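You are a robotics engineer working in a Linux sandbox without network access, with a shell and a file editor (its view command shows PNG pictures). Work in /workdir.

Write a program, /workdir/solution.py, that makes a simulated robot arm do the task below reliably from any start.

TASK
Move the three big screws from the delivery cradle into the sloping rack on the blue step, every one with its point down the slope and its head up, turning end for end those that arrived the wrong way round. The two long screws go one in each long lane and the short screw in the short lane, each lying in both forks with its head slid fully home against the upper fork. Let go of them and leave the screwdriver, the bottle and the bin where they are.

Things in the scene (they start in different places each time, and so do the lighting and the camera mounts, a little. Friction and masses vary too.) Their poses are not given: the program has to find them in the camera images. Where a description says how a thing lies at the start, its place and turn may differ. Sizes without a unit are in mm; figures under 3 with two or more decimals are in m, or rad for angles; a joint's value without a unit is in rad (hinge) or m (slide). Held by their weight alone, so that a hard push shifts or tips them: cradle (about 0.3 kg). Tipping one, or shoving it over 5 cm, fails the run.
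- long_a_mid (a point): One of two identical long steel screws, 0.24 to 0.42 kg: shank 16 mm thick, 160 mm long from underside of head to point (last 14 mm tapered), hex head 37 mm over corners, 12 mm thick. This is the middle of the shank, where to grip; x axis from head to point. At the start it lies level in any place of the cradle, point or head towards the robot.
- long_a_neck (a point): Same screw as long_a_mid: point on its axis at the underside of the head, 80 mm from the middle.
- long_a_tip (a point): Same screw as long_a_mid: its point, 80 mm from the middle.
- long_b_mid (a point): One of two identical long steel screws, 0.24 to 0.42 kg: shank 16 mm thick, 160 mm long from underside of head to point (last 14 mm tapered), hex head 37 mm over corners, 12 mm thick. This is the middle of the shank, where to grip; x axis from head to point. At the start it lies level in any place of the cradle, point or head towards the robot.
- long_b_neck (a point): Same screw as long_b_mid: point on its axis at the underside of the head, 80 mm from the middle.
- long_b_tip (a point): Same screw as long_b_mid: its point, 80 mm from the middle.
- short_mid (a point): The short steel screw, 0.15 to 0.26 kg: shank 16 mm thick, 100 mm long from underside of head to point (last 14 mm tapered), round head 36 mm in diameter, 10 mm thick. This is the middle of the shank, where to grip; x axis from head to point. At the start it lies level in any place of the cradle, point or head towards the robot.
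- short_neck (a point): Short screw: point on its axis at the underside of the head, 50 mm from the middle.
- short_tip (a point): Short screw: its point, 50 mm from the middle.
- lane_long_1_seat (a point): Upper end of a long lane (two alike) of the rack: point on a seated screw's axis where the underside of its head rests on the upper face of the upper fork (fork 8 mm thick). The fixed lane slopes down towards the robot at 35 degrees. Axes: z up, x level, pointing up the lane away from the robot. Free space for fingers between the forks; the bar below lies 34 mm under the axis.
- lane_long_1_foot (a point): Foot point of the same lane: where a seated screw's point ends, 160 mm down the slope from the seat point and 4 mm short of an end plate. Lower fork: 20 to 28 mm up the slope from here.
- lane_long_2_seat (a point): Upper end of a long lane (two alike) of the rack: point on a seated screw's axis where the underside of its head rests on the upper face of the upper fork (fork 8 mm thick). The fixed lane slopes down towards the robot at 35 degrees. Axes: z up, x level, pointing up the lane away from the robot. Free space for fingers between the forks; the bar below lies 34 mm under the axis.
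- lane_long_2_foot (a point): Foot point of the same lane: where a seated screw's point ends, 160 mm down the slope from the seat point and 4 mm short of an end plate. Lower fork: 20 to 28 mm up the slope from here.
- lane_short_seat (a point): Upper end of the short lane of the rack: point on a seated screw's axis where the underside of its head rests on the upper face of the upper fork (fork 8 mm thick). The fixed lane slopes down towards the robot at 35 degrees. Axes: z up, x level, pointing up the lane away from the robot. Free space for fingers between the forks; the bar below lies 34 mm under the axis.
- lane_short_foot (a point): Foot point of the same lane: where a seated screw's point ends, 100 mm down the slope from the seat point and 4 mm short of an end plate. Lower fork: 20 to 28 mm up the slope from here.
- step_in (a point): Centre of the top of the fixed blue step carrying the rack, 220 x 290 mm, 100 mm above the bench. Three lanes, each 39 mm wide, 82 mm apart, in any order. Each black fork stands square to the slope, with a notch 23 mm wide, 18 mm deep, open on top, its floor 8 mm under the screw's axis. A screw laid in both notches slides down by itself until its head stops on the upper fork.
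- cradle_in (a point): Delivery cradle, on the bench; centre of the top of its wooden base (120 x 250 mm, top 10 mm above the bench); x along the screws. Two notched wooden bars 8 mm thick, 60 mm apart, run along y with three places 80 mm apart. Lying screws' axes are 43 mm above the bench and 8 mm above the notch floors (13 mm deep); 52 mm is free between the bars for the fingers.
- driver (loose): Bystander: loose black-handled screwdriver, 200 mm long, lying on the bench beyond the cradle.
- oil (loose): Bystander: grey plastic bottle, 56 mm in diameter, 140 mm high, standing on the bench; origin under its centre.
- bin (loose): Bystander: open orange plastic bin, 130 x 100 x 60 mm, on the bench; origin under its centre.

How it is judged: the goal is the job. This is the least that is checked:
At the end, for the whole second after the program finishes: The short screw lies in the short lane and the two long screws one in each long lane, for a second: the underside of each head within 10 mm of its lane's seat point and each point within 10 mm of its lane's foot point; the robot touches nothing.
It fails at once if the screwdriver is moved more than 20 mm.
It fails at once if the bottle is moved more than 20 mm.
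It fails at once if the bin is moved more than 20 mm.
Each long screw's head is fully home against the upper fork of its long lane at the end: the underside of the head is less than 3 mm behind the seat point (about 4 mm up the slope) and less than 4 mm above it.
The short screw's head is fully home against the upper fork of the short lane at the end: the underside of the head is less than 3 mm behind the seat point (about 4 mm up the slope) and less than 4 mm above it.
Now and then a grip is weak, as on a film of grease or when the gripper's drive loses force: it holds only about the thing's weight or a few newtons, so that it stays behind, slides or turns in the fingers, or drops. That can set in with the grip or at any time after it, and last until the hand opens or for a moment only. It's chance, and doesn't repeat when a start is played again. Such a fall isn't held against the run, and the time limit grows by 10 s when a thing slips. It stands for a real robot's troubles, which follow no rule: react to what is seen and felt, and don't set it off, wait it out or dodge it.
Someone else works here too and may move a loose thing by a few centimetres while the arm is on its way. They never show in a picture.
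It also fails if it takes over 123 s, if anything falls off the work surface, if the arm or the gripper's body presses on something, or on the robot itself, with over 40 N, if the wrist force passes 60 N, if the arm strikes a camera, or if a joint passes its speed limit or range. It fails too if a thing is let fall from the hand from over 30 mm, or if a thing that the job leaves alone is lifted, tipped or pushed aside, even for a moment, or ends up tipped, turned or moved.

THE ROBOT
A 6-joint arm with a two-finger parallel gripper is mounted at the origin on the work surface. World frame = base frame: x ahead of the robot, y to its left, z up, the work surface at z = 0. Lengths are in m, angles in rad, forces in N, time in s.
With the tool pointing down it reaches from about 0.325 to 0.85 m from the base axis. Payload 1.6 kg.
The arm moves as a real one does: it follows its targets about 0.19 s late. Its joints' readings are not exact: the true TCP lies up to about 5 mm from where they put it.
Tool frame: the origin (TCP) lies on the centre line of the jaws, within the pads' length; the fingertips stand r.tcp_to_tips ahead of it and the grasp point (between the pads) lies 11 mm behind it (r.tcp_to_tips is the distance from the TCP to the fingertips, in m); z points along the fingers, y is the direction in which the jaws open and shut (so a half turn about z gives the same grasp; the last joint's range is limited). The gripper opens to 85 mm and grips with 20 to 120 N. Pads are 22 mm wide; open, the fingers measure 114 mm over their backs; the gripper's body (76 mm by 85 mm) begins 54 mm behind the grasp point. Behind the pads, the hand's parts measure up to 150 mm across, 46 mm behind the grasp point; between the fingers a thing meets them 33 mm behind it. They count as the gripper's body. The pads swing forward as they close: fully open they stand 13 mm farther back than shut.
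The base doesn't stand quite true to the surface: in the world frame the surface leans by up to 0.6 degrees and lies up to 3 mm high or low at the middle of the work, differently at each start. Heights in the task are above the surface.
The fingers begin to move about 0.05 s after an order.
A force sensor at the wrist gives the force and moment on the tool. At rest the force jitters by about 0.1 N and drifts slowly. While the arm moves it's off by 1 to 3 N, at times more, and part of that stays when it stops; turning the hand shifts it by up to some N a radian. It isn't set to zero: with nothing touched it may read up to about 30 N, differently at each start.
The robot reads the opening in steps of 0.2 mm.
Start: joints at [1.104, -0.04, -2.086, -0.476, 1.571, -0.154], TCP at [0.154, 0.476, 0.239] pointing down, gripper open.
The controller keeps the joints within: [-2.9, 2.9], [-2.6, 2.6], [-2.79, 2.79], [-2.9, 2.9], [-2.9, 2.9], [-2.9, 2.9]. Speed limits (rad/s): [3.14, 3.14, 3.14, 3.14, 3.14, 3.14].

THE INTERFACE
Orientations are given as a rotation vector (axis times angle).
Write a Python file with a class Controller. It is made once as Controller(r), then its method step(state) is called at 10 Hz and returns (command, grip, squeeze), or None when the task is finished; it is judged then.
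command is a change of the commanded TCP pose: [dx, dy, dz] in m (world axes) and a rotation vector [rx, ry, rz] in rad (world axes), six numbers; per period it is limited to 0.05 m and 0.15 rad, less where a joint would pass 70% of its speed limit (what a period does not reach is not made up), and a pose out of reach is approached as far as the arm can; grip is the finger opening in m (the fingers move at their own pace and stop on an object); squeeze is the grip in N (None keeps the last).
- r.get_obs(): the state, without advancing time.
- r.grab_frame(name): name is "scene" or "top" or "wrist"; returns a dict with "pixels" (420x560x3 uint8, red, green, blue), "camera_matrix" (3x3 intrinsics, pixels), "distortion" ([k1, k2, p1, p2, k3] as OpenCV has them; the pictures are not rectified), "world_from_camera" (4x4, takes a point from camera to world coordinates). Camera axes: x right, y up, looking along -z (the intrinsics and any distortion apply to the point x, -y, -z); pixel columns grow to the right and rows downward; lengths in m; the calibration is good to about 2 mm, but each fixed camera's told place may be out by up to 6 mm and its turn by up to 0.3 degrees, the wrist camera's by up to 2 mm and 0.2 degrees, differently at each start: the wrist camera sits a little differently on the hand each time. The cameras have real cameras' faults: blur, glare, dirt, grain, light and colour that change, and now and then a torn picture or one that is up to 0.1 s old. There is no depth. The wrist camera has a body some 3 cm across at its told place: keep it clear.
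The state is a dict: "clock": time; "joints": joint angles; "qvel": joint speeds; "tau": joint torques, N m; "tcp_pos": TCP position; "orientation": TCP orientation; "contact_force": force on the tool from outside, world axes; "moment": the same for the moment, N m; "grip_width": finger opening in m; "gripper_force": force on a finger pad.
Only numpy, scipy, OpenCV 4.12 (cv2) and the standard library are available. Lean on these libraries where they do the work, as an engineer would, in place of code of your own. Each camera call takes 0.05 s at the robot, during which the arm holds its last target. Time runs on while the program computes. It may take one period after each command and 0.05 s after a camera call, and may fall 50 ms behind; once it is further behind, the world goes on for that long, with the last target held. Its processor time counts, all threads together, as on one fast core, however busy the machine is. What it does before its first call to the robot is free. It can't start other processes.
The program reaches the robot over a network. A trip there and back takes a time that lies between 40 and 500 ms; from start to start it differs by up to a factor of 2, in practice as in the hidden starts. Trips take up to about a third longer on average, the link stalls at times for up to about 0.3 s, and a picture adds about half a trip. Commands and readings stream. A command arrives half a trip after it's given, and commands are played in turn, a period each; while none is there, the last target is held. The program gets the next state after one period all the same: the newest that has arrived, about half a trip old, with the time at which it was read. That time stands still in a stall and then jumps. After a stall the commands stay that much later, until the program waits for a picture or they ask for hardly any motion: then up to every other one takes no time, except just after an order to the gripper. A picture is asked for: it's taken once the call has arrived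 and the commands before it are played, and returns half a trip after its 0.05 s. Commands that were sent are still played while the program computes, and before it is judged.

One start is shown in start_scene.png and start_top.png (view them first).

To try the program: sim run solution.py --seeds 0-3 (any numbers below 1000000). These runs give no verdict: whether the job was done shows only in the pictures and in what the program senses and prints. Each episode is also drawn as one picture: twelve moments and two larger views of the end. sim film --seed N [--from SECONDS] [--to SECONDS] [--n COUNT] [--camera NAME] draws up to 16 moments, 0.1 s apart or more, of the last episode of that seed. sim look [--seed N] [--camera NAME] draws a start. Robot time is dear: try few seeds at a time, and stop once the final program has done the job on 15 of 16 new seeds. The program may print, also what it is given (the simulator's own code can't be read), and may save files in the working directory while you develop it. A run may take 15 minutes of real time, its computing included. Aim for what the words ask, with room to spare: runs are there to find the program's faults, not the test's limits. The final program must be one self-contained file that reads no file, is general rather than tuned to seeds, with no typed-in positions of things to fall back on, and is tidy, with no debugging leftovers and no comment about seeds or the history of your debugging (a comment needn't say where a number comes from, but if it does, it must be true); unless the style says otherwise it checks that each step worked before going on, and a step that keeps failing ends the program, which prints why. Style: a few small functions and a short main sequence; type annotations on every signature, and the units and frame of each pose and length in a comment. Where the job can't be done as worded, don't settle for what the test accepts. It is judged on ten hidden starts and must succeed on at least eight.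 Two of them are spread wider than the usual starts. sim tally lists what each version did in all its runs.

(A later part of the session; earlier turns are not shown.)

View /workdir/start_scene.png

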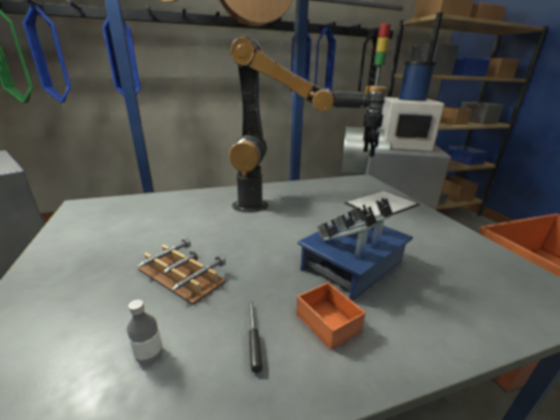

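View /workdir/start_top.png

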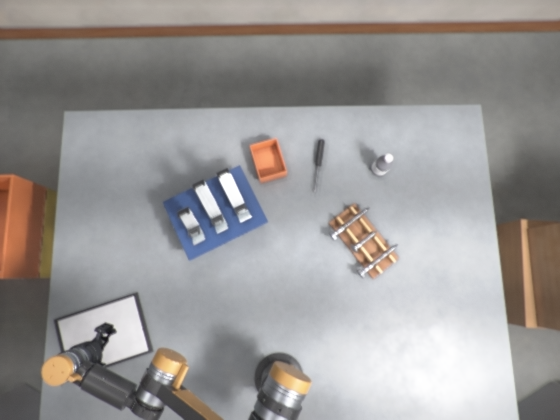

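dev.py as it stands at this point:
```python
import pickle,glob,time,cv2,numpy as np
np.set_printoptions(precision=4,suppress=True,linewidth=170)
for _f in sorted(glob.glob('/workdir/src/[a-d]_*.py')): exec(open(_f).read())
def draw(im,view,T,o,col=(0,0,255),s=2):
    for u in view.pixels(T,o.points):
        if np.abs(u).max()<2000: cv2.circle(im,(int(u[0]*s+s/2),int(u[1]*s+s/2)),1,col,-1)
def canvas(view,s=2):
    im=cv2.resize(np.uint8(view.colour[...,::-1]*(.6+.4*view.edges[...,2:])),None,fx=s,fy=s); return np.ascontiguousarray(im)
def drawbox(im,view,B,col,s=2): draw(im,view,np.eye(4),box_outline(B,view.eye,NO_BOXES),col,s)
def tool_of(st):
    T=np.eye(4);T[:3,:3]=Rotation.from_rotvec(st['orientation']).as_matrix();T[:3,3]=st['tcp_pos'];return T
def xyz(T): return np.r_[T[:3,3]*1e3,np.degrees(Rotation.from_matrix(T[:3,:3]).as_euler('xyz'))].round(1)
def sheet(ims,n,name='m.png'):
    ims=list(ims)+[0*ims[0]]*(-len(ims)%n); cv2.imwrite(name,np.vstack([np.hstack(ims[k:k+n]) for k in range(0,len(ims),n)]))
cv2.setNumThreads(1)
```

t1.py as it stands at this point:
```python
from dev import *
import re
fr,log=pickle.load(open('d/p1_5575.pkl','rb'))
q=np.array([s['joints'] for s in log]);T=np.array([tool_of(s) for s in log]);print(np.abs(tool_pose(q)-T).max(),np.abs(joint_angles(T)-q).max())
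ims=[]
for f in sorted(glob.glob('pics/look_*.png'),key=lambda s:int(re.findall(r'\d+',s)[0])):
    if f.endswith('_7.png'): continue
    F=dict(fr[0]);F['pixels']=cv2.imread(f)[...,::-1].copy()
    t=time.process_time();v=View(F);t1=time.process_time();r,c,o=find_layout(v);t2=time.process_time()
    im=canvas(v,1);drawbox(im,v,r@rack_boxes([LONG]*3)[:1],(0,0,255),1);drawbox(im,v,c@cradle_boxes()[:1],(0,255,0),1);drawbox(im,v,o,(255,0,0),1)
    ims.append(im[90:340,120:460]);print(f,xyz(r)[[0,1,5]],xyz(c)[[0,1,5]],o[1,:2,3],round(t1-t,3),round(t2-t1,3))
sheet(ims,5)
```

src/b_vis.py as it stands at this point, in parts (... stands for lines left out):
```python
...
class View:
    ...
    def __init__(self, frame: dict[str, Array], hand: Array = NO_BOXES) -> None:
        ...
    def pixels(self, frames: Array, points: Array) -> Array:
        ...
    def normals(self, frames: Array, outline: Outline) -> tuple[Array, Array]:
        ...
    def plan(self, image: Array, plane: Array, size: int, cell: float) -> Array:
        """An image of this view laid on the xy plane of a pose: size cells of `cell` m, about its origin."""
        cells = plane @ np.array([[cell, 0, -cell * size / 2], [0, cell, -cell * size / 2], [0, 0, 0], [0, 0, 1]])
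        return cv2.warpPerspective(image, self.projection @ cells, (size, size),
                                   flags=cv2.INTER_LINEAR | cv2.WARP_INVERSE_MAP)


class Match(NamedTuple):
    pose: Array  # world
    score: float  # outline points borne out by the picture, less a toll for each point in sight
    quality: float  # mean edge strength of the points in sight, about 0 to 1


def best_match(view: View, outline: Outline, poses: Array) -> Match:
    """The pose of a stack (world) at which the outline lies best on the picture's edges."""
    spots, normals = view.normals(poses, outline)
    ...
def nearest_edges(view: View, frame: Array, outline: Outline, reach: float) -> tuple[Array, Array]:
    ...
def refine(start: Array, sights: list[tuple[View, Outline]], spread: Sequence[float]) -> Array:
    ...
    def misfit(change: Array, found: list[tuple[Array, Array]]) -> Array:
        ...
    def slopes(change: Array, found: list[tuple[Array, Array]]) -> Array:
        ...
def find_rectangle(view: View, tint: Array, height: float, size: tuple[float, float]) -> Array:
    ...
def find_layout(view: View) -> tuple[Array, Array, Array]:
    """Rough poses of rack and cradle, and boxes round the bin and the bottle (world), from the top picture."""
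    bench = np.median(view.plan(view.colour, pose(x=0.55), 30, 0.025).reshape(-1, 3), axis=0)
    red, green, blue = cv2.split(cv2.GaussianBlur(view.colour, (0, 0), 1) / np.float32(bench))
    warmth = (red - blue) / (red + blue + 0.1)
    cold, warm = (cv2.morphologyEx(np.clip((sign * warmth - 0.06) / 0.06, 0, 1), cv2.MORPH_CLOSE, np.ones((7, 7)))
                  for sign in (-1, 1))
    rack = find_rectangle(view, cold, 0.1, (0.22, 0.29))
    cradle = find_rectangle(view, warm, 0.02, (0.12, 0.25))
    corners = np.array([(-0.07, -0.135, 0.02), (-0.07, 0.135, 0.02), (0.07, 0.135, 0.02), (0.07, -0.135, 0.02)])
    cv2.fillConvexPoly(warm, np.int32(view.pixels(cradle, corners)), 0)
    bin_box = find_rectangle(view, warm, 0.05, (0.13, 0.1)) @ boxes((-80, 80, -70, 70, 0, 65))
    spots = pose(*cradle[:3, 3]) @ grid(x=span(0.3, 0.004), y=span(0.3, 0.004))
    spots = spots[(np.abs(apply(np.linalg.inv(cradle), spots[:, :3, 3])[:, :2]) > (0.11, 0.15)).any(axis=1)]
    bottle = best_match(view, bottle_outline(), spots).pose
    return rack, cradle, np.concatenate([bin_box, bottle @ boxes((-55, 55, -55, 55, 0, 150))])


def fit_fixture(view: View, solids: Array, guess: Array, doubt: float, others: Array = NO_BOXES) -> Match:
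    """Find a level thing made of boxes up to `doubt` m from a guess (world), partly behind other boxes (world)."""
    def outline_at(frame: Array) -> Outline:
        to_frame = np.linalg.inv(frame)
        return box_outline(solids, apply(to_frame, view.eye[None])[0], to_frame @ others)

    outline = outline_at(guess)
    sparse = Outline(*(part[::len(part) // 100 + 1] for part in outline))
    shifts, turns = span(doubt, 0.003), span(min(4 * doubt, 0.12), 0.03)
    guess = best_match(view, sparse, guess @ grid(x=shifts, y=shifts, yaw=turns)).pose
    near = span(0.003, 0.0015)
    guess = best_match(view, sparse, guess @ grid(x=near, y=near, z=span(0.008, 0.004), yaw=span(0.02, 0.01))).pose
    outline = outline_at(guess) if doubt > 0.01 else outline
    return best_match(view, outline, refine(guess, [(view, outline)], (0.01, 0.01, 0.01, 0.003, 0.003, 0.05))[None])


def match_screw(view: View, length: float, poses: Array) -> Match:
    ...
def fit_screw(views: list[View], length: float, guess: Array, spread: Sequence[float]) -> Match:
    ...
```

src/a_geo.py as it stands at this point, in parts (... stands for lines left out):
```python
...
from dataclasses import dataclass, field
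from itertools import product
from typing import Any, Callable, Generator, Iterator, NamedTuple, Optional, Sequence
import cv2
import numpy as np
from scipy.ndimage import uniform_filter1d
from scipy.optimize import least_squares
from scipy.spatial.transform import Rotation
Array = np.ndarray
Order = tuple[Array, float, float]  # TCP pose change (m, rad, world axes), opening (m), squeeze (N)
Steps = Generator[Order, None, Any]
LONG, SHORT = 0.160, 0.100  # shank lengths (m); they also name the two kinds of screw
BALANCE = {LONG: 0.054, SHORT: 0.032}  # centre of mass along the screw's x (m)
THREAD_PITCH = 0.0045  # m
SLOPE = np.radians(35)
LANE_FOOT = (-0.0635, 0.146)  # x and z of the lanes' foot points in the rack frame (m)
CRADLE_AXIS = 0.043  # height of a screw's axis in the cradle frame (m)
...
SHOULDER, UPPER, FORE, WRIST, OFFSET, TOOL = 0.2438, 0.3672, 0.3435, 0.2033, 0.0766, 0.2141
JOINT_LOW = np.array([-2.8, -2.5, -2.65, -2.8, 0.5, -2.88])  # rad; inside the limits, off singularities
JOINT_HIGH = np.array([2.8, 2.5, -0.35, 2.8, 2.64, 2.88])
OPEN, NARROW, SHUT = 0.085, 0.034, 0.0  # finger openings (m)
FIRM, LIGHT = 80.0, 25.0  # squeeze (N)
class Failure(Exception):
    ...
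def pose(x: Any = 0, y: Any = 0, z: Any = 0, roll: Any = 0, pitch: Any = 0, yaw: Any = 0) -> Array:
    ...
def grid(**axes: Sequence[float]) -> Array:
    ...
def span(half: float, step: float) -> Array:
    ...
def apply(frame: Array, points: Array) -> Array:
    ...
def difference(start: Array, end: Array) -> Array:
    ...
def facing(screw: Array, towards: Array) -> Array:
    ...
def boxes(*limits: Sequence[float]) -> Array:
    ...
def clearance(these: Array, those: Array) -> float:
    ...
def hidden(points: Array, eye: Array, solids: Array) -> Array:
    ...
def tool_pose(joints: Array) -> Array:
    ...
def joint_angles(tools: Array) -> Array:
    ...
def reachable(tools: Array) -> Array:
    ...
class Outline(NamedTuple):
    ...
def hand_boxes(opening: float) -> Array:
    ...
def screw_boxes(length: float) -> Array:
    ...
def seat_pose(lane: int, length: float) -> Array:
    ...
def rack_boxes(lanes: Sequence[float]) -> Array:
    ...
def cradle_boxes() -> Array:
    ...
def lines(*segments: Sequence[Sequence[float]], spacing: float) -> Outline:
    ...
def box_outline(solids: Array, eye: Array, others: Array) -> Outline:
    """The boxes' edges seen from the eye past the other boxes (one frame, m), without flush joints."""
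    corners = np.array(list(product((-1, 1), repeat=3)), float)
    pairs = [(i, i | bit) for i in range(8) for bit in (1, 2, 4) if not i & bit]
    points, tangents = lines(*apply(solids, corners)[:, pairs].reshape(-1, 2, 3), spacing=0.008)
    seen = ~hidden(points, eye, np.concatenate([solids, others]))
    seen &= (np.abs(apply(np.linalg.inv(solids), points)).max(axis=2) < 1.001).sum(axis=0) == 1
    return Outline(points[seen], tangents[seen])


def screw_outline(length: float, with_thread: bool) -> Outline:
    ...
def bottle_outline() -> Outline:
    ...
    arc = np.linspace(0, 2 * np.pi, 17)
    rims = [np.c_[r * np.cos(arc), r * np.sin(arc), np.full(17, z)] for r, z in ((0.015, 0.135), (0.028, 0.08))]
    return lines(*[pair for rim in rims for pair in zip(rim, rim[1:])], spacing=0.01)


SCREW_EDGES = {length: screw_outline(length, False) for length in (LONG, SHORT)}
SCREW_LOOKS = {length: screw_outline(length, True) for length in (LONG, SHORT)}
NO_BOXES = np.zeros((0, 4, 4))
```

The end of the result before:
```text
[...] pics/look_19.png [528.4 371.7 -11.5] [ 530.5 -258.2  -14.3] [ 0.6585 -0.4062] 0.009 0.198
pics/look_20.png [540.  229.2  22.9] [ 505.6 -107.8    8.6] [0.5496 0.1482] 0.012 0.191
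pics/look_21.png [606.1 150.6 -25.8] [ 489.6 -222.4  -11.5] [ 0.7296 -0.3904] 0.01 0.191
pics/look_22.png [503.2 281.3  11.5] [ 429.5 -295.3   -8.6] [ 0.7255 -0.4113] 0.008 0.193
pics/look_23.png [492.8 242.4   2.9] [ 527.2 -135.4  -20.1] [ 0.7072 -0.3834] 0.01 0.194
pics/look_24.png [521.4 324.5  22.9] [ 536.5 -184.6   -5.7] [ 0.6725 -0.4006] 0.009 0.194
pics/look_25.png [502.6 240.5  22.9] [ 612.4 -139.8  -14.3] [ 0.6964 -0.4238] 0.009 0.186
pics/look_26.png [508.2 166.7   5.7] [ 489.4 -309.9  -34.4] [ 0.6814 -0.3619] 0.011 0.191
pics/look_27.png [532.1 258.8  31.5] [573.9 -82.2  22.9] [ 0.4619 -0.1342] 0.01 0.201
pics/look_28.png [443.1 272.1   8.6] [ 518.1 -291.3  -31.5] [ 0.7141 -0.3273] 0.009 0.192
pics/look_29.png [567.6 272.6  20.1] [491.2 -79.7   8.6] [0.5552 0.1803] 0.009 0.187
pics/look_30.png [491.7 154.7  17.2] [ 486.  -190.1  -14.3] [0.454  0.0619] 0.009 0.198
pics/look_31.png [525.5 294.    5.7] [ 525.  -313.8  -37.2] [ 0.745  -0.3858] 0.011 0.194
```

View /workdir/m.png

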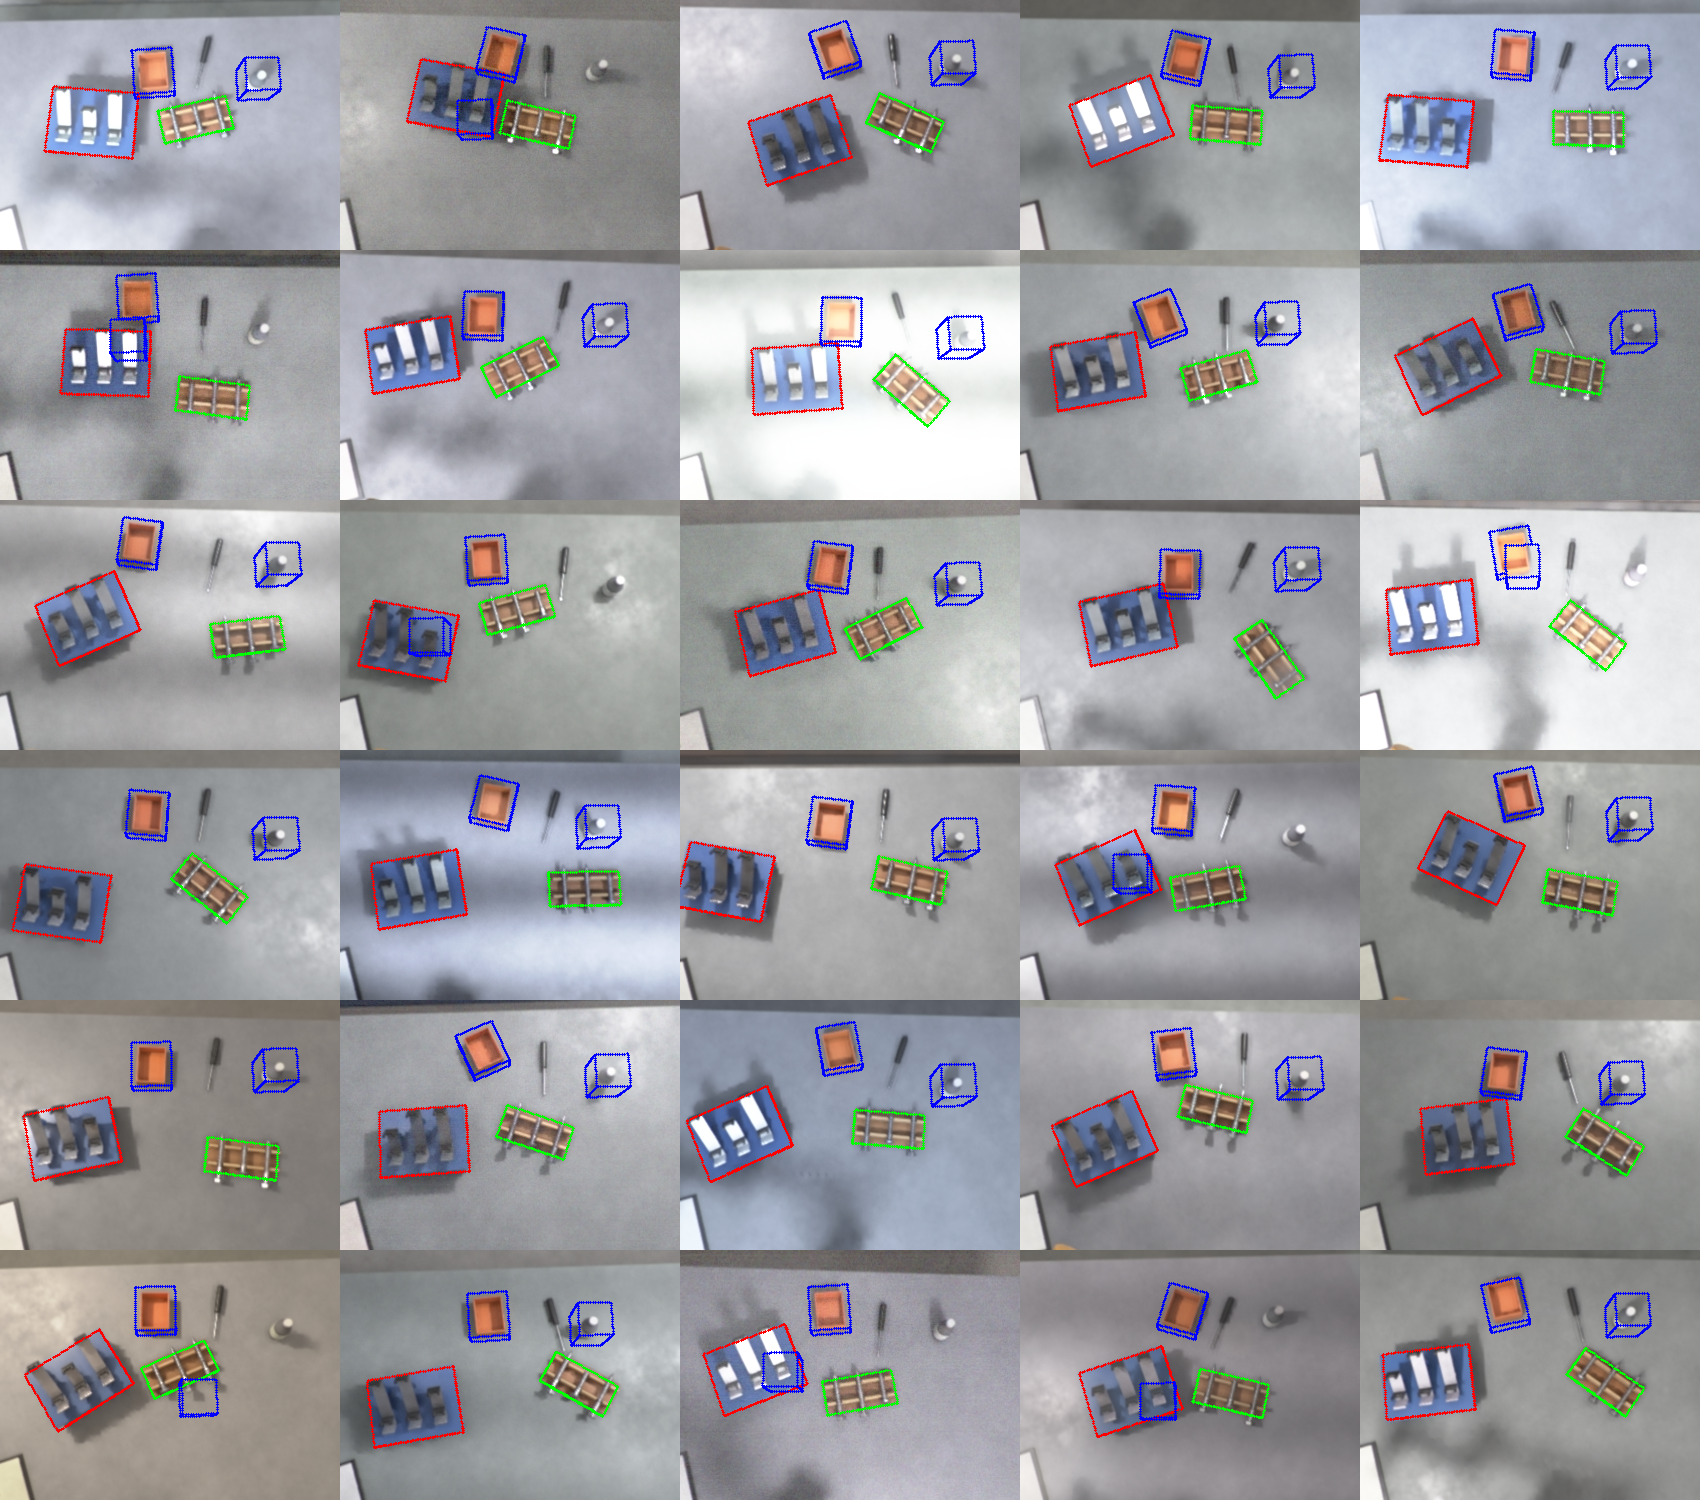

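```bash
cd /workdir; python3 - <<'E'
s=open('src/b_vis.py').read()
a=s.index("    corners = np.array([(-0.07");b=s.index("def fit_fixture")
s=s[:a]+'''    view.erase(warm, cradle @ boxes((-110, 110, -135, 135, 0, 50))[0])
    bin_box = find_rectangle(view, warm, 0.05, (0.13, 0.1)) @ boxes((-80, 80, -70, 70, 0, 65))[0]
    for box in (rack @ boxes((-120, 120, -155, 155, 0, 250))[0], cradle @ boxes((-110, 110, -135, 135, 0, 50))[0], bin_box):
        view.erase(view.edges, box)
    bottle = best_match(view, bottle_outline(), grid(x=0.62 + span(0.22, 0.005), y=span(0.55, 0.005))).pose
    return rack, cradle, np.stack([bin_box, bottle @ boxes((-55, 55, -55, 55, 0, 150))[0]])


'''+s[b:]
s=s.replace('''

class Match(''','''
    def erase(self, image: Array, box: Array) -> None:
        """Clear the part of an image of this view that a box (world) covers."""
        cv2.fillConvexPoly(image, cv2.convexHull(np.int32(self.pixels(box, CORNERS))), 0)


class Match(''')
s+='''def thread_spots(view: View, height: float) -> list[Array]:
    """Poses (world) at a height (m), x along the shank, where the picture has a thread's ribs; strongest first."""
    cell, cells = 0.001, 480
    ray = np.linalg.solve(view.projection[:, :3], (280, 160, 1))
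    middle = pose(*(view.eye + ray * (height - view.eye[2]) / ray[2]))
    grey = view.image.mean(axis=2)
    ribs = (grey - cv2.GaussianBlur(grey, (0, 0), 3)) * view.edges[..., 2]
    phase = 2 * np.pi * cell / THREAD_PITCH * np.arange(-6, 7)
    waves = [np.float32(np.hanning(13) * wave(phase)) for wave in (np.cos, np.sin)]
    found = []
    for yaw in np.arange(0, np.pi, np.pi / 16):
        plan = view.plan(ribs, middle @ pose(yaw=yaw), cells, cell)
        power = cv2.magnitude(*[cv2.sepFilter2D(plan, -1, wave - wave.mean(), np.full(7, 1 / 7)) for wave in waves])
        power = cv2.blur(cv2.sqrt(power), (45, 3))
        power -= np.maximum(np.roll(power, 18, axis=0), np.roll(power, -18, axis=0))
        for _ in range(4):
            _, most, _, spot = cv2.minMaxLoc(power)
            cv2.ellipse(power, spot, (90, 15), 0, 0, 360, 0, -1)
            found.append((most, middle @ pose(yaw=yaw) @ pose(*((np.array(spot) - cells / 2) * cell))))
    spots: list[Array] = []
    for most, spot in sorted(found, key=lambda item: -item[0]):
        if most > 0.1 and all((np.abs(np.linalg.solve(s, spot[:, 3])[:2]) > (0.08, 0.02)).any() for s in spots):
            spots.append(spot); PW.append(most)
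    return spots[:5]


PW=[]
def identify(view: View, line: Array, rises: Sequence[float], tilts: Sequence[float]) -> tuple[float, Match]:
    """Kind and pose of the screw whose shank is seen at `line` (world), for trial rises (m) and tilts (rad)."""
    shank = lines(*[[(-0.025, y, 0), (0.025, y, 0)] for y in (-0.0077, 0.0077)], spacing=0.002)
    trials = line @ grid(y=span(0.005, 0.001), yaw=span(0.12, 0.015))
    line = best_match(view, shank, facing(trials, view.eye - line[:3, 3])).pose
    line, sight = facing(line, np.array([0, 0, 1])), view.eye - line[:3, 3]
    axes = np.concatenate([pose(*(sight * rise / sight[2])) @ line @ grid(pitch=tilts, yaw=(0, np.pi)) for rise in rises])
    options = []
    for length in (LONG, SHORT):
        trials = axes[:, None] @ grid(x=-np.arange(0.02, length - 0.02, 0.002))
        options.append((length, match_screw(view, length, trials.reshape(-1, 4, 4))))
    return max(options, key=lambda option: option[1].score)


'''
open('src/b_vis.py','w').write(s)
s=open('src/a_geo.py').read()
s=s.replace("    corners = np.array(list(product((-1, 1), repeat=3)), float)\n","").replace("apply(solids, corners)","apply(solids, CORNERS)")
s=s.replace("NO_BOXES = np.zeros((0, 4, 4))","NO_BOXES = np.zeros((0, 4, 4))\nCORNERS = np.array(list(product((-1.0, 1.0), repeat=3)))  # of the cube that a box maps")
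open('src/a_geo.py','w').write(s)
E
cat > t2.py <<'E'
from dev import *
ims=[]
for p in sorted(glob.glob('d/p*.pkl')):
    fr,log=pickle.load(open(p,'rb'))
    rack,cr,o=find_layout(View(fr[0]));print('top',xyz(rack),xyz(cr))
    V=[View(f,tool_of(f['st'])@hand_boxes(f['st']['grip_width'])) for f in fr[:13]]
    t=time.process_time()
    ms=[fit_fixture(V[3],rack_boxes([SHORT if i==k else LONG for i in range(3)]),rack,.021) for k in range(3)]
    print([(round(m.score),round(m.quality,2)) for m in ms],time.process_time()-t)
    k=np.argmax([m.score for m in ms]);B=rack_boxes([SHORT if i==k else LONG for i in range(3)]);rack=ms[k].pose
    for j in range(3,9):
        t=time.process_time();m=fit_fixture(V[j],B,rack,.006);print(fr[j]['tag'],xyz(m.pose),xyz(m.pose@pose(0,0,.19))[:3],round(m.quality,2),round(time.process_time()-t,3))
        if j==6: im=canvas(V[j],1);drawbox(im,V[j],m.pose@B,(0,0,255),1);ims.append(im)
    for j in range(9,13):
        t=time.process_time();m=fit_fixture(V[j],cradle_boxes(),cr,.03);print(fr[j]['tag'],xyz(m.pose),round(m.quality,2),round(time.process_time()-t,3))
        im=canvas(V[j],1);drawbox(im,V[j],m.pose@cradle_boxes(),(0,0,255),1)
        for y in (-.08,0,.08):
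            t=time.process_time();L,s=identify(V[j],m.pose@pose(0,y,.043),[0],[0]);s2=fit_screw([V[j]],L,s.pose,(.005,.003,.0005,.01,.003,.05))
            print('   ',L,round(s.score),round(s.quality,2),round(s2.quality,2),xyz(np.linalg.inv(m.pose)@facing(s2.pose,np.array([0,0,1]))),round(time.process_time()-t,3))
            draw(im,V[j],facing(s2.pose,V[j].eye-s2.pose[:3,3]),SCREW_EDGES[L],(0,255,0),1)
        PW.clear();t=time.process_time();S=thread_spots(V[j],.043);print('   thr',np.array(PW),round(time.process_time()-t,3))
        for s in S: cv2.line(im,*[tuple(map(int,u)) for u in V[j].pixels(s,np.array([[-.02,0,0],[.02,0,0]]))],(255,0,0),2)
        if j!=11: ims.append(im)
sheet(ims,3)
E
export OMP_NUM_THREADS=1 OPENBLAS_NUM_THREADS=1; python3 t1.py | cut -d']' -f3 | tr '\n' ' '; python3 t2.py
```

View /workdir/m.png

```text
3.8637375510797156e-05 0.00017490085114379994  [ 0.695 -0.35   [ 0.735 -0.36   [ 0.755 -0.405  [ 0.705 -0.395  [ 0.735 -0.39   [ 0.685 -0.36   [ 0.705 -0.375  [ 0.665 -0.425  [ 0.72 -0.35  [ 0.685 -0.4    [ 0.745 -0.42   [ 0.68 -0.41  [ 0.675 -0.415  [ 0.73  -0.415  [0.74 0.16  [ 0.665 -0.41   [ 0.705 -0.35   [ 0.655 -0.405  [ 0.68 -0.41  [ 0.73 -0.39  [ 0.725 -0.41   [ 0.71  -0.385  [ 0.67 -0.4   [ 0.695 -0.425  [ 0.68 -0.36  [ 0.705 -0.44   [ 0.71  -0.325  [ 0.705 -0.38   [ 0.75  -0.345  [ 0.745 -0.385 top [470.4 130.6   0.    0.    0.   20.1] [ 551.1 -228.5    0.     0.     0.   -22.9]
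[(0, 0.0), (0, 0.0), (0, 0.0)] 0.10963964000000004
rack_hi [449.   89.2 -16.    0.    0.   10.9] [449.   89.2 174. ] 0.0 0.018
rack_tilt [449.   89.2 -16.    0.    0.   10.9] [449.   89.2 174. ] 0.0 0.018
lane1 [449.   89.2 -16.    0.    0.   10.9] [449.   89.2 174. ] 0.0 0.018
lane0 [449.   89.2 -16.    0.    0.   10.9] [449.   89.2 174. ] 0.0 0.018
lane-1 [449.   89.2 -16.    0.    0.   10.9] [449.   89.2 174. ] 0.0 0.018
rack_roll [449.   89.2 -16.    0.    0.   10.9] [449.   89.2 174. ] 0.0 0.018
cr_hi [ 507.7 -245.5   -8.     0.     0.   -30.9] 0.0 0.052
    0.16 0 0.0 0.0 [-19.9 -82.6  43.    0.    0.   -6.9] 0.007
    0.16 0 0.0 0.0 [-19.9  -2.6  43.    0.    0.   -6.9] 0.007
    0.16 0 0.0 0.0 [-19.9  77.4  43.    0.    0.   -6.9] 0.007
Traceback (most recent call last):
  File "/workdir/t2.py", line 21, in <module>
    PW.clear();t=time.process_time();S=thread_spots(V[j],.043);print('   thr',np.array(PW),round(time.process_time()-t,3))
                                       ~~~~~~~~~~~~^^^^^^^^^^^
  File "<string>", line 177, in thread_spots
cv2.error: OpenCV(4.12.0) /io/opencv/modules/imgproc/src/filter.dispatch.cpp:1581: error: (-215:Assertion failed) kernelX.type() == kernelY.type() && (kernelX.cols == 1 || kernelX.rows == 1) && (kernelY.cols == 1 || kernelY.rows == 1) in function 'sepFilter2D'
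```

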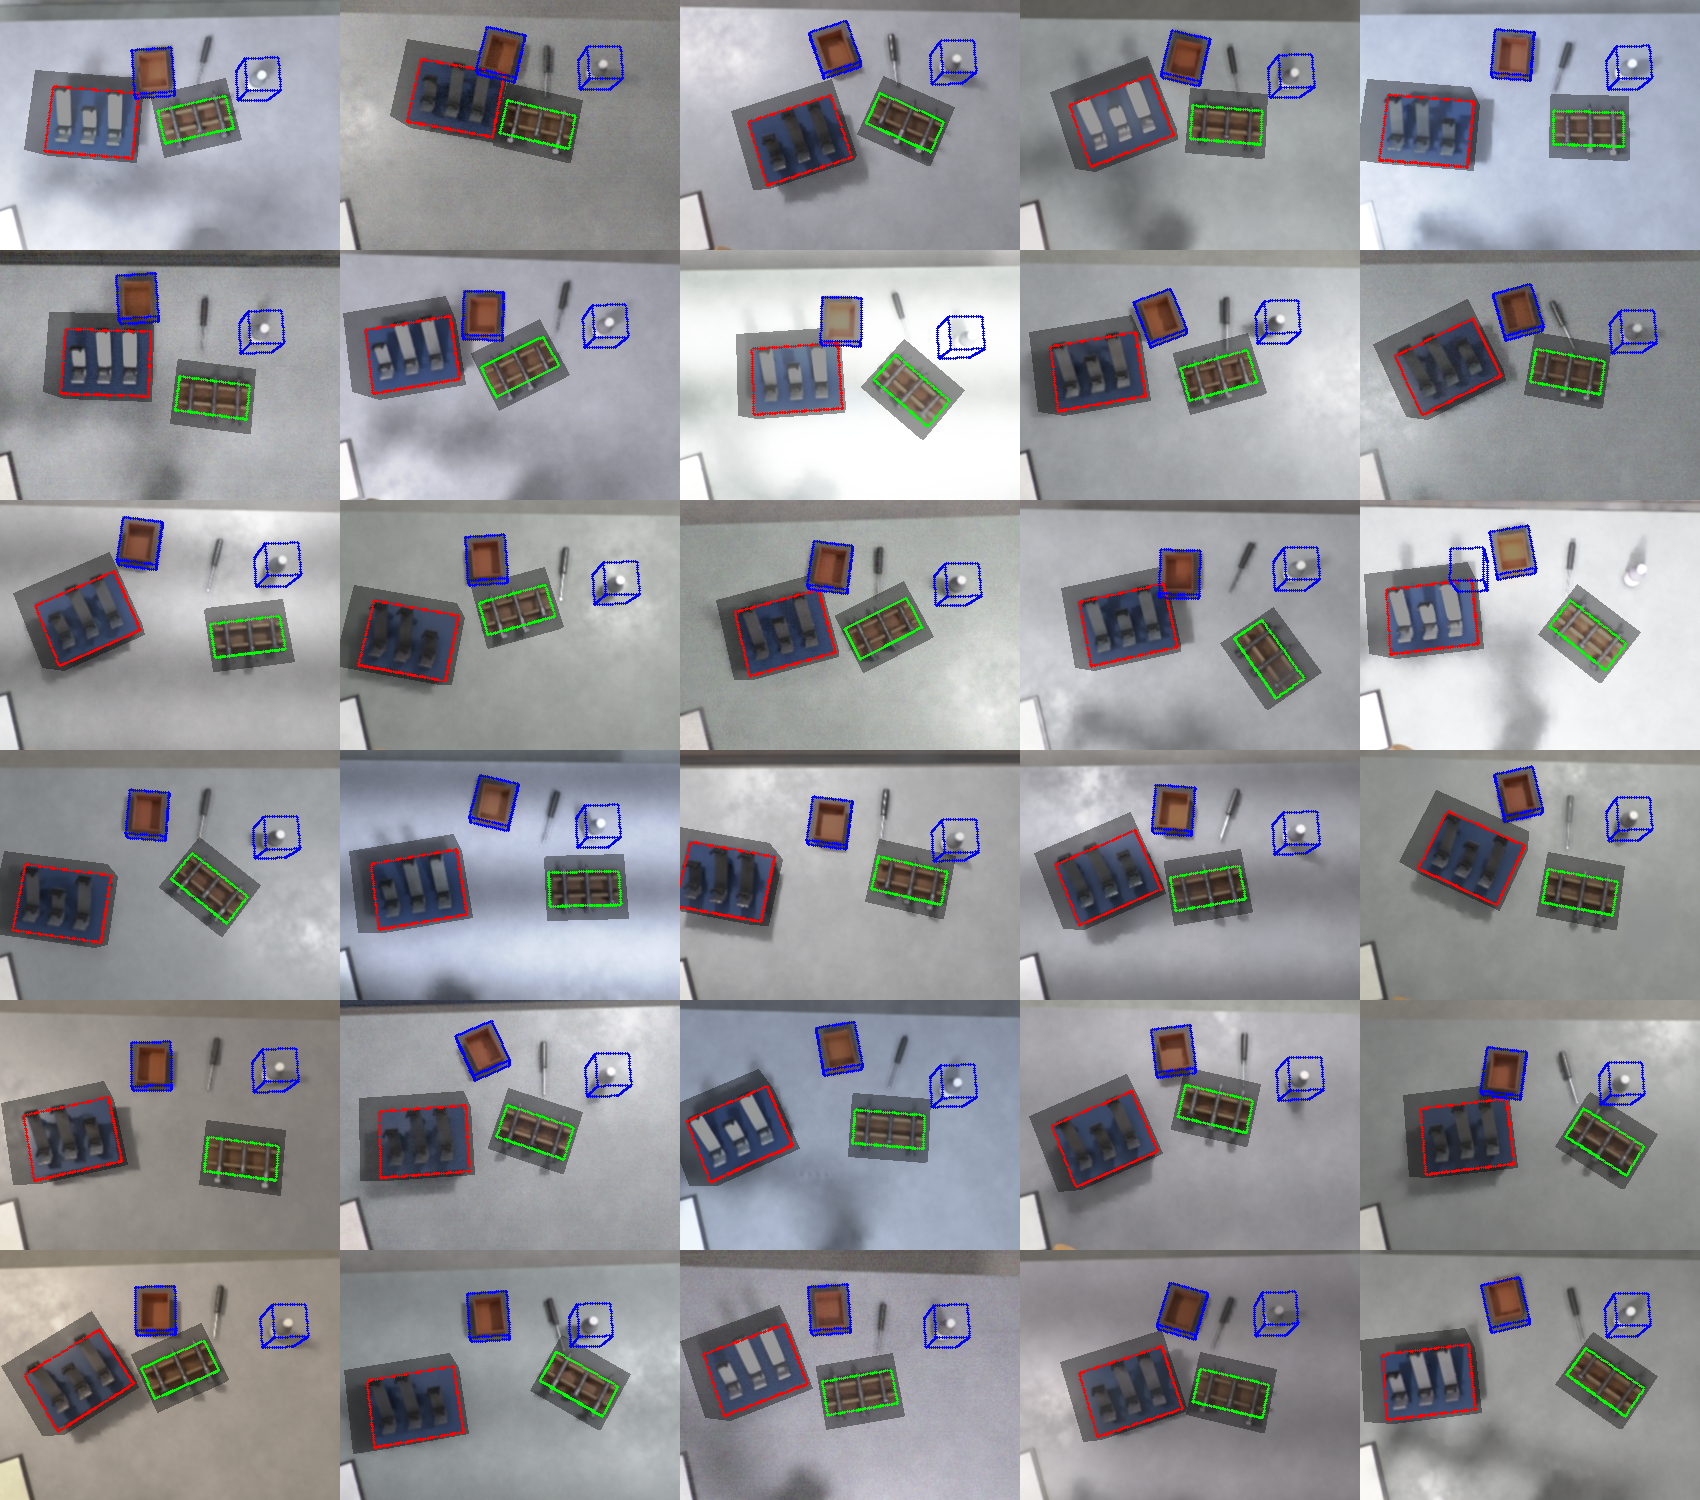

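```bash
cd /workdir; sed -i "s/hand_boxes(f\['st'\]\['grip_width'\])/&[:-1]/" t2.py; sed -i 's/np.full(7, 1 \/ 7)/np.full(7, 1 \/ 7, np.float32)/' src/b_vis.py; export OMP_NUM_THREADS=1 OPENBLAS_NUM_THREADS=1; python3 t2.py
```

View /workdir/m.png

```text
top [470.4 130.6   0.    0.    0.   20.1] [ 551.1 -228.5    0.     0.     0.   -22.9]
[(288, 0.79), (275, 0.78), (379, 0.96)] 0.16086613000000005
rack_hi [466.3 138.2  -8.6   0.   -0.5  18.9] [464.9 137.6 181.4] 0.97 0.028
rack_tilt [465.9 140.   -9.6   0.4  -0.3  19. ] [465.2 138.5 180.4] 0.96 0.03
lane1 [465.1 138.8  -9.1   0.2  -0.4  19. ] [464.3 137.7 180.9] 0.97 0.029
lane0 [465.6 140.3  -8.7   0.4  -0.3  19. ] [465.  138.6 181.3] 0.97 0.03
lane-1 [466.4 141.4  -7.8   0.4  -0.4  18.9] [465.7 139.8 182.2] 0.97 0.03
rack_roll [465.1 139.3  -9.2   0.3  -0.3  19. ] [464.3 138.2 180.8] 0.99 0.033
cr_hi [ 548.6 -224.2   -9.     0.    -0.   -22.8] 0.58 0.063
    0.1 -26 0.06 0.04 [ 35.2 -84.9  43.1   0.   -0.1 179.4] 0.017
    0.1 -23 0.08 0.1 [-79.3  -2.5  43.   -0.   -0.   -0.2] 0.014
    0.1 -18 0.11 0.14 [-46.8  78.9  42.7  -0.   -0.2  -0.5] 0.013
   thr [0.6433 0.3506 0.3396 0.2899 0.2822 0.2802 0.2801 0.2749 0.2112] 0.067
cr_mid [ 548.9 -224.    -8.7   -0.    -0.   -22.8] 0.6 0.058
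    0.1 -14 0.15 0.14 [ 26.1 -85.7  43.2  -0.    0.1 179.6] 0.015
    0.1 -23 0.04 0.03 [-75.8  -3.   43.    0.   -0.   -0.2] 0.015
    0.1 -20 0.1 0.13 [-49.6  78.7  42.3   0.   -0.5  -0.6] 0.016
   thr [0.7382 0.5118 0.4266 0.3093 0.2102 0.1668] 0.063
cr_lo [ 540.3 -246.3   -8.3    0.    -0.   -22.9] 0.53 0.056
    0.16 17 0.4 0.4 [  22.1  -80.8   42.9    0.    -0.1 -179.7] 0.015
    0.16 -5 0.21 0.28 [-31.9  -4.3  43.   -0.   -0.   -3.1] 0.015
    0.1 1 0.26 0.28 [ 26.3  79.5  43.4   0.    0.6 178.1] 0.014
   thr [0.8544 0.5257 0.4878 0.1506 0.146 ] 0.052
cr_side [ 557.6 -209.3   -7.7    0.    -0.   -22.9] 0.53 0.053
    0.16 3 0.26 0.27 [-75.7 -84.1  43.   -0.   -0.   -0.7] 0.015
    0.1 -4 0.22 0.21 [-53.7  -3.2  43.   -0.    0.1  -0.2] 0.014
    0.16 0 0.0 0.0 [-19.9  77.4  43.   -0.    0.   -6.9] 0.008
   thr [0.6949 0.4864 0.3419 0.2322 0.2302 0.1712 0.1263] 0.063
top [556.5 215.4   0.    0.    0.   -5.7] [ 572.9 -138.2    0.     0.     0.    11.5]
[(273, 0.78), (360, 0.97), (280, 0.79)] 0.14899533999999992
rack_hi [558.4 208.7  -6.2  -0.2   0.3  -5.7] [559.6 209.3 183.8] 0.97 0.031
rack_tilt [559.  209.2  -7.7  -0.1   0.3  -5.7] [560.  209.4 182.3] 0.85 0.032
lane1 [558.6 209.3  -7.2  -0.1   0.3  -5.7] [559.7 209.6 182.8] 0.94 0.031
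lane0 [558.9 209.8  -7.   -0.1   0.3  -5.8] [560.1 209.9 183. ] 0.96 0.032
lane-1 [559.6 210.6  -7.   -0.1   0.3  -5.8] [560.7 210.7 183. ] 0.9 0.029
rack_roll [557.  210.   -7.   -0.1   0.6  -5.7] [558.9 210.  183. ] 0.88 0.029
cr_hi [ 576.2 -145.3   -6.1    0.     0.1   11.7] 0.58 0.05
    0.1 -24 0.07 0.04 [ 35.1 -86.   43.2   0.   -0.1 178.9] 0.015
    0.1 -23 0.08 0.09 [-49.5  -3.1  43.   -0.    0.   -1. ] 0.014
    0.1 -28 0.04 0.02 [  61.8   82.6   43.     0.     0.2 -176.2] 0.013
   thr [0.6872 0.538  0.5107 0.3758 0.3427 0.2644 0.1878 0.1829 0.1745 0.1639] 0.063
cr_mid [ 576.4 -145.    -5.9   -0.     0.3   11.7] 0.62 0.055
    0.1 -26 0.06 0.09 [-19.7 -80.   42.5   0.   -0.6  -0.2] 0.014
    0.1 -13 0.16 0.17 [-49.6  -0.9  43.   -0.   -0.    0.5] 0.016
    0.1 -23 0.08 0.09 [  51.3   82.4   43.2    0.     0.2 -177.6] 0.015
   thr [0.8227 0.6978 0.6874 0.2761 0.133 ] 0.062
cr_lo [ 577.  -144.7   -5.5    0.     0.3   11.7] 0.67 0.057
    0.1 -22 0.04 0.05 [-70.9 -76.   42.2   0.   -0.6  -3.8] 0.016
    0.1 -7 0.2 0.2 [-50.   -1.   42.8  -0.   -0.    1. ] 0.014
    0.1 -19 0.08 0.12 [-64.4  79.5  43.2  -0.    0.4   0.8] 0.017
   thr [0.771  0.7086 0.6725 0.2289 0.1032] 0.057
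cr_side [ 577.5 -128.5   -5.4    0.     0.1   11.7] 0.5 0.053
    0.1 -6 0.21 0.19 [ 25.6 -85.6  43.    0.    0.  179.9] 0.013
    0.1 -6 0.21 0.12 [-51.8  -3.1  43.   -0.    0.2  -1. ] 0.015
    0.16 2 0.2 0.19 [127.8  59.1  42.8  -0.   -0.2 172.8] 0.015
   thr [0.7531 0.6666 0.2704 0.2056 0.1758] 0.069
top [640.5 119.4   0.    0.    0.  -11.5] [ 568.2 -161.8    0.     0.     0.   -11.5]
[(314, 0.8), (303, 0.8), (403, 0.97)] 0.14424671
rack_hi [629.1 122.8  -6.2   0.1  -0.  -11.4] [628.9 122.5 183.8] 0.97 0.026
rack_tilt [629.6 123.8  -7.5   0.3   0.  -11.5] [629.5 122.9 182.5] 0.99 0.029
lane1 [629.  123.9  -7.4   0.2  -0.  -11.5] [628.8 123.3 182.6] 1.06 0.029
lane0 [629.8 124.6  -7.    0.3   0.  -11.5] [629.7 123.7 183. ] 1.03 0.03
lane-1 [630.8 125.1  -6.7   0.3   0.  -11.6] [630.7 124.  183.3] 1.04 0.03
rack_roll [628.3 124.6  -7.5   0.3   0.1 -11.4] [628.4 123.6 182.5] 0.94 0.03
cr_hi [ 555.3 -169.6   -9.8    0.     0.1  -12.1] 0.58 0.057
    0.1 -17 0.13 0.1 [ 59.4 -81.9  43.    0.    0.1 179.5] 0.014
    0.1 7 0.3 0.31 [  59.2   -3.    43.     0.    -0.  -179. ] 0.016
    0.1 -19 0.11 0.12 [ 59.1  85.   42.8   0.   -0.3 179.3] 0.014
   thr [0.6907 0.4335 0.4171 0.3888 0.2856 0.2741 0.243  0.2012 0.2011] 0.061
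cr_mid [ 557.3 -161.8   -7.9    0.     0.1  -12.1] 0.59 0.054
    0.16 -5 0.21 0.21 [ 26.7 -86.2  43.2   0.    0.  179. ] 0.017
    0.16 -17 0.15 0.17 [ 45.6  -4.2  43.    0.    0.  179.5] 0.016
    0.1 -15 0.14 0.16 [ 34.6  77.4  42.8   0.   -0.1 179.6] 0.016
   thr [0.9216 0.4166 0.2965 0.2355 0.1908 0.136 ] 0.076
cr_lo [ 558.2 -161.2   -7.2   -0.     0.1  -12.1] 0.68 0.06
    0.16 0 0.25 0.29 [ 22.3 -85.9  43.2  -0.   -0.1 179.5] 0.016
    0.16 -16 0.11 0.14 [ 26.3  -4.5  42.9  -0.    0.  178.5] 0.015
    0.16 -10 0.15 0.16 [ 22.4  77.2  42.9  -0.    0.3 179. ] 0.017
   thr [0.9186 0.6724 0.2488 0.2361 0.2264 0.1924 0.1692] 0.06
cr_side [ 564.1 -143.7   -7.3    0.     0.1  -12.1] 0.56 0.053
    0.1 3 0.27 0.27 [ 25.6 -85.4  43.    0.    0.  179.9] 0.016
    0.1 -5 0.21 0.21 [-49.3  -1.6  43.2  -0.    0.3  -1.9] 0.016
    0.16 0 0.0 0.0 [137.   58.5  43.   -0.    0.  173.1] 0.008
   thr [0.5541 0.3438 0.2786 0.2655 0.1829 0.1661 0.1503] 0.06
```

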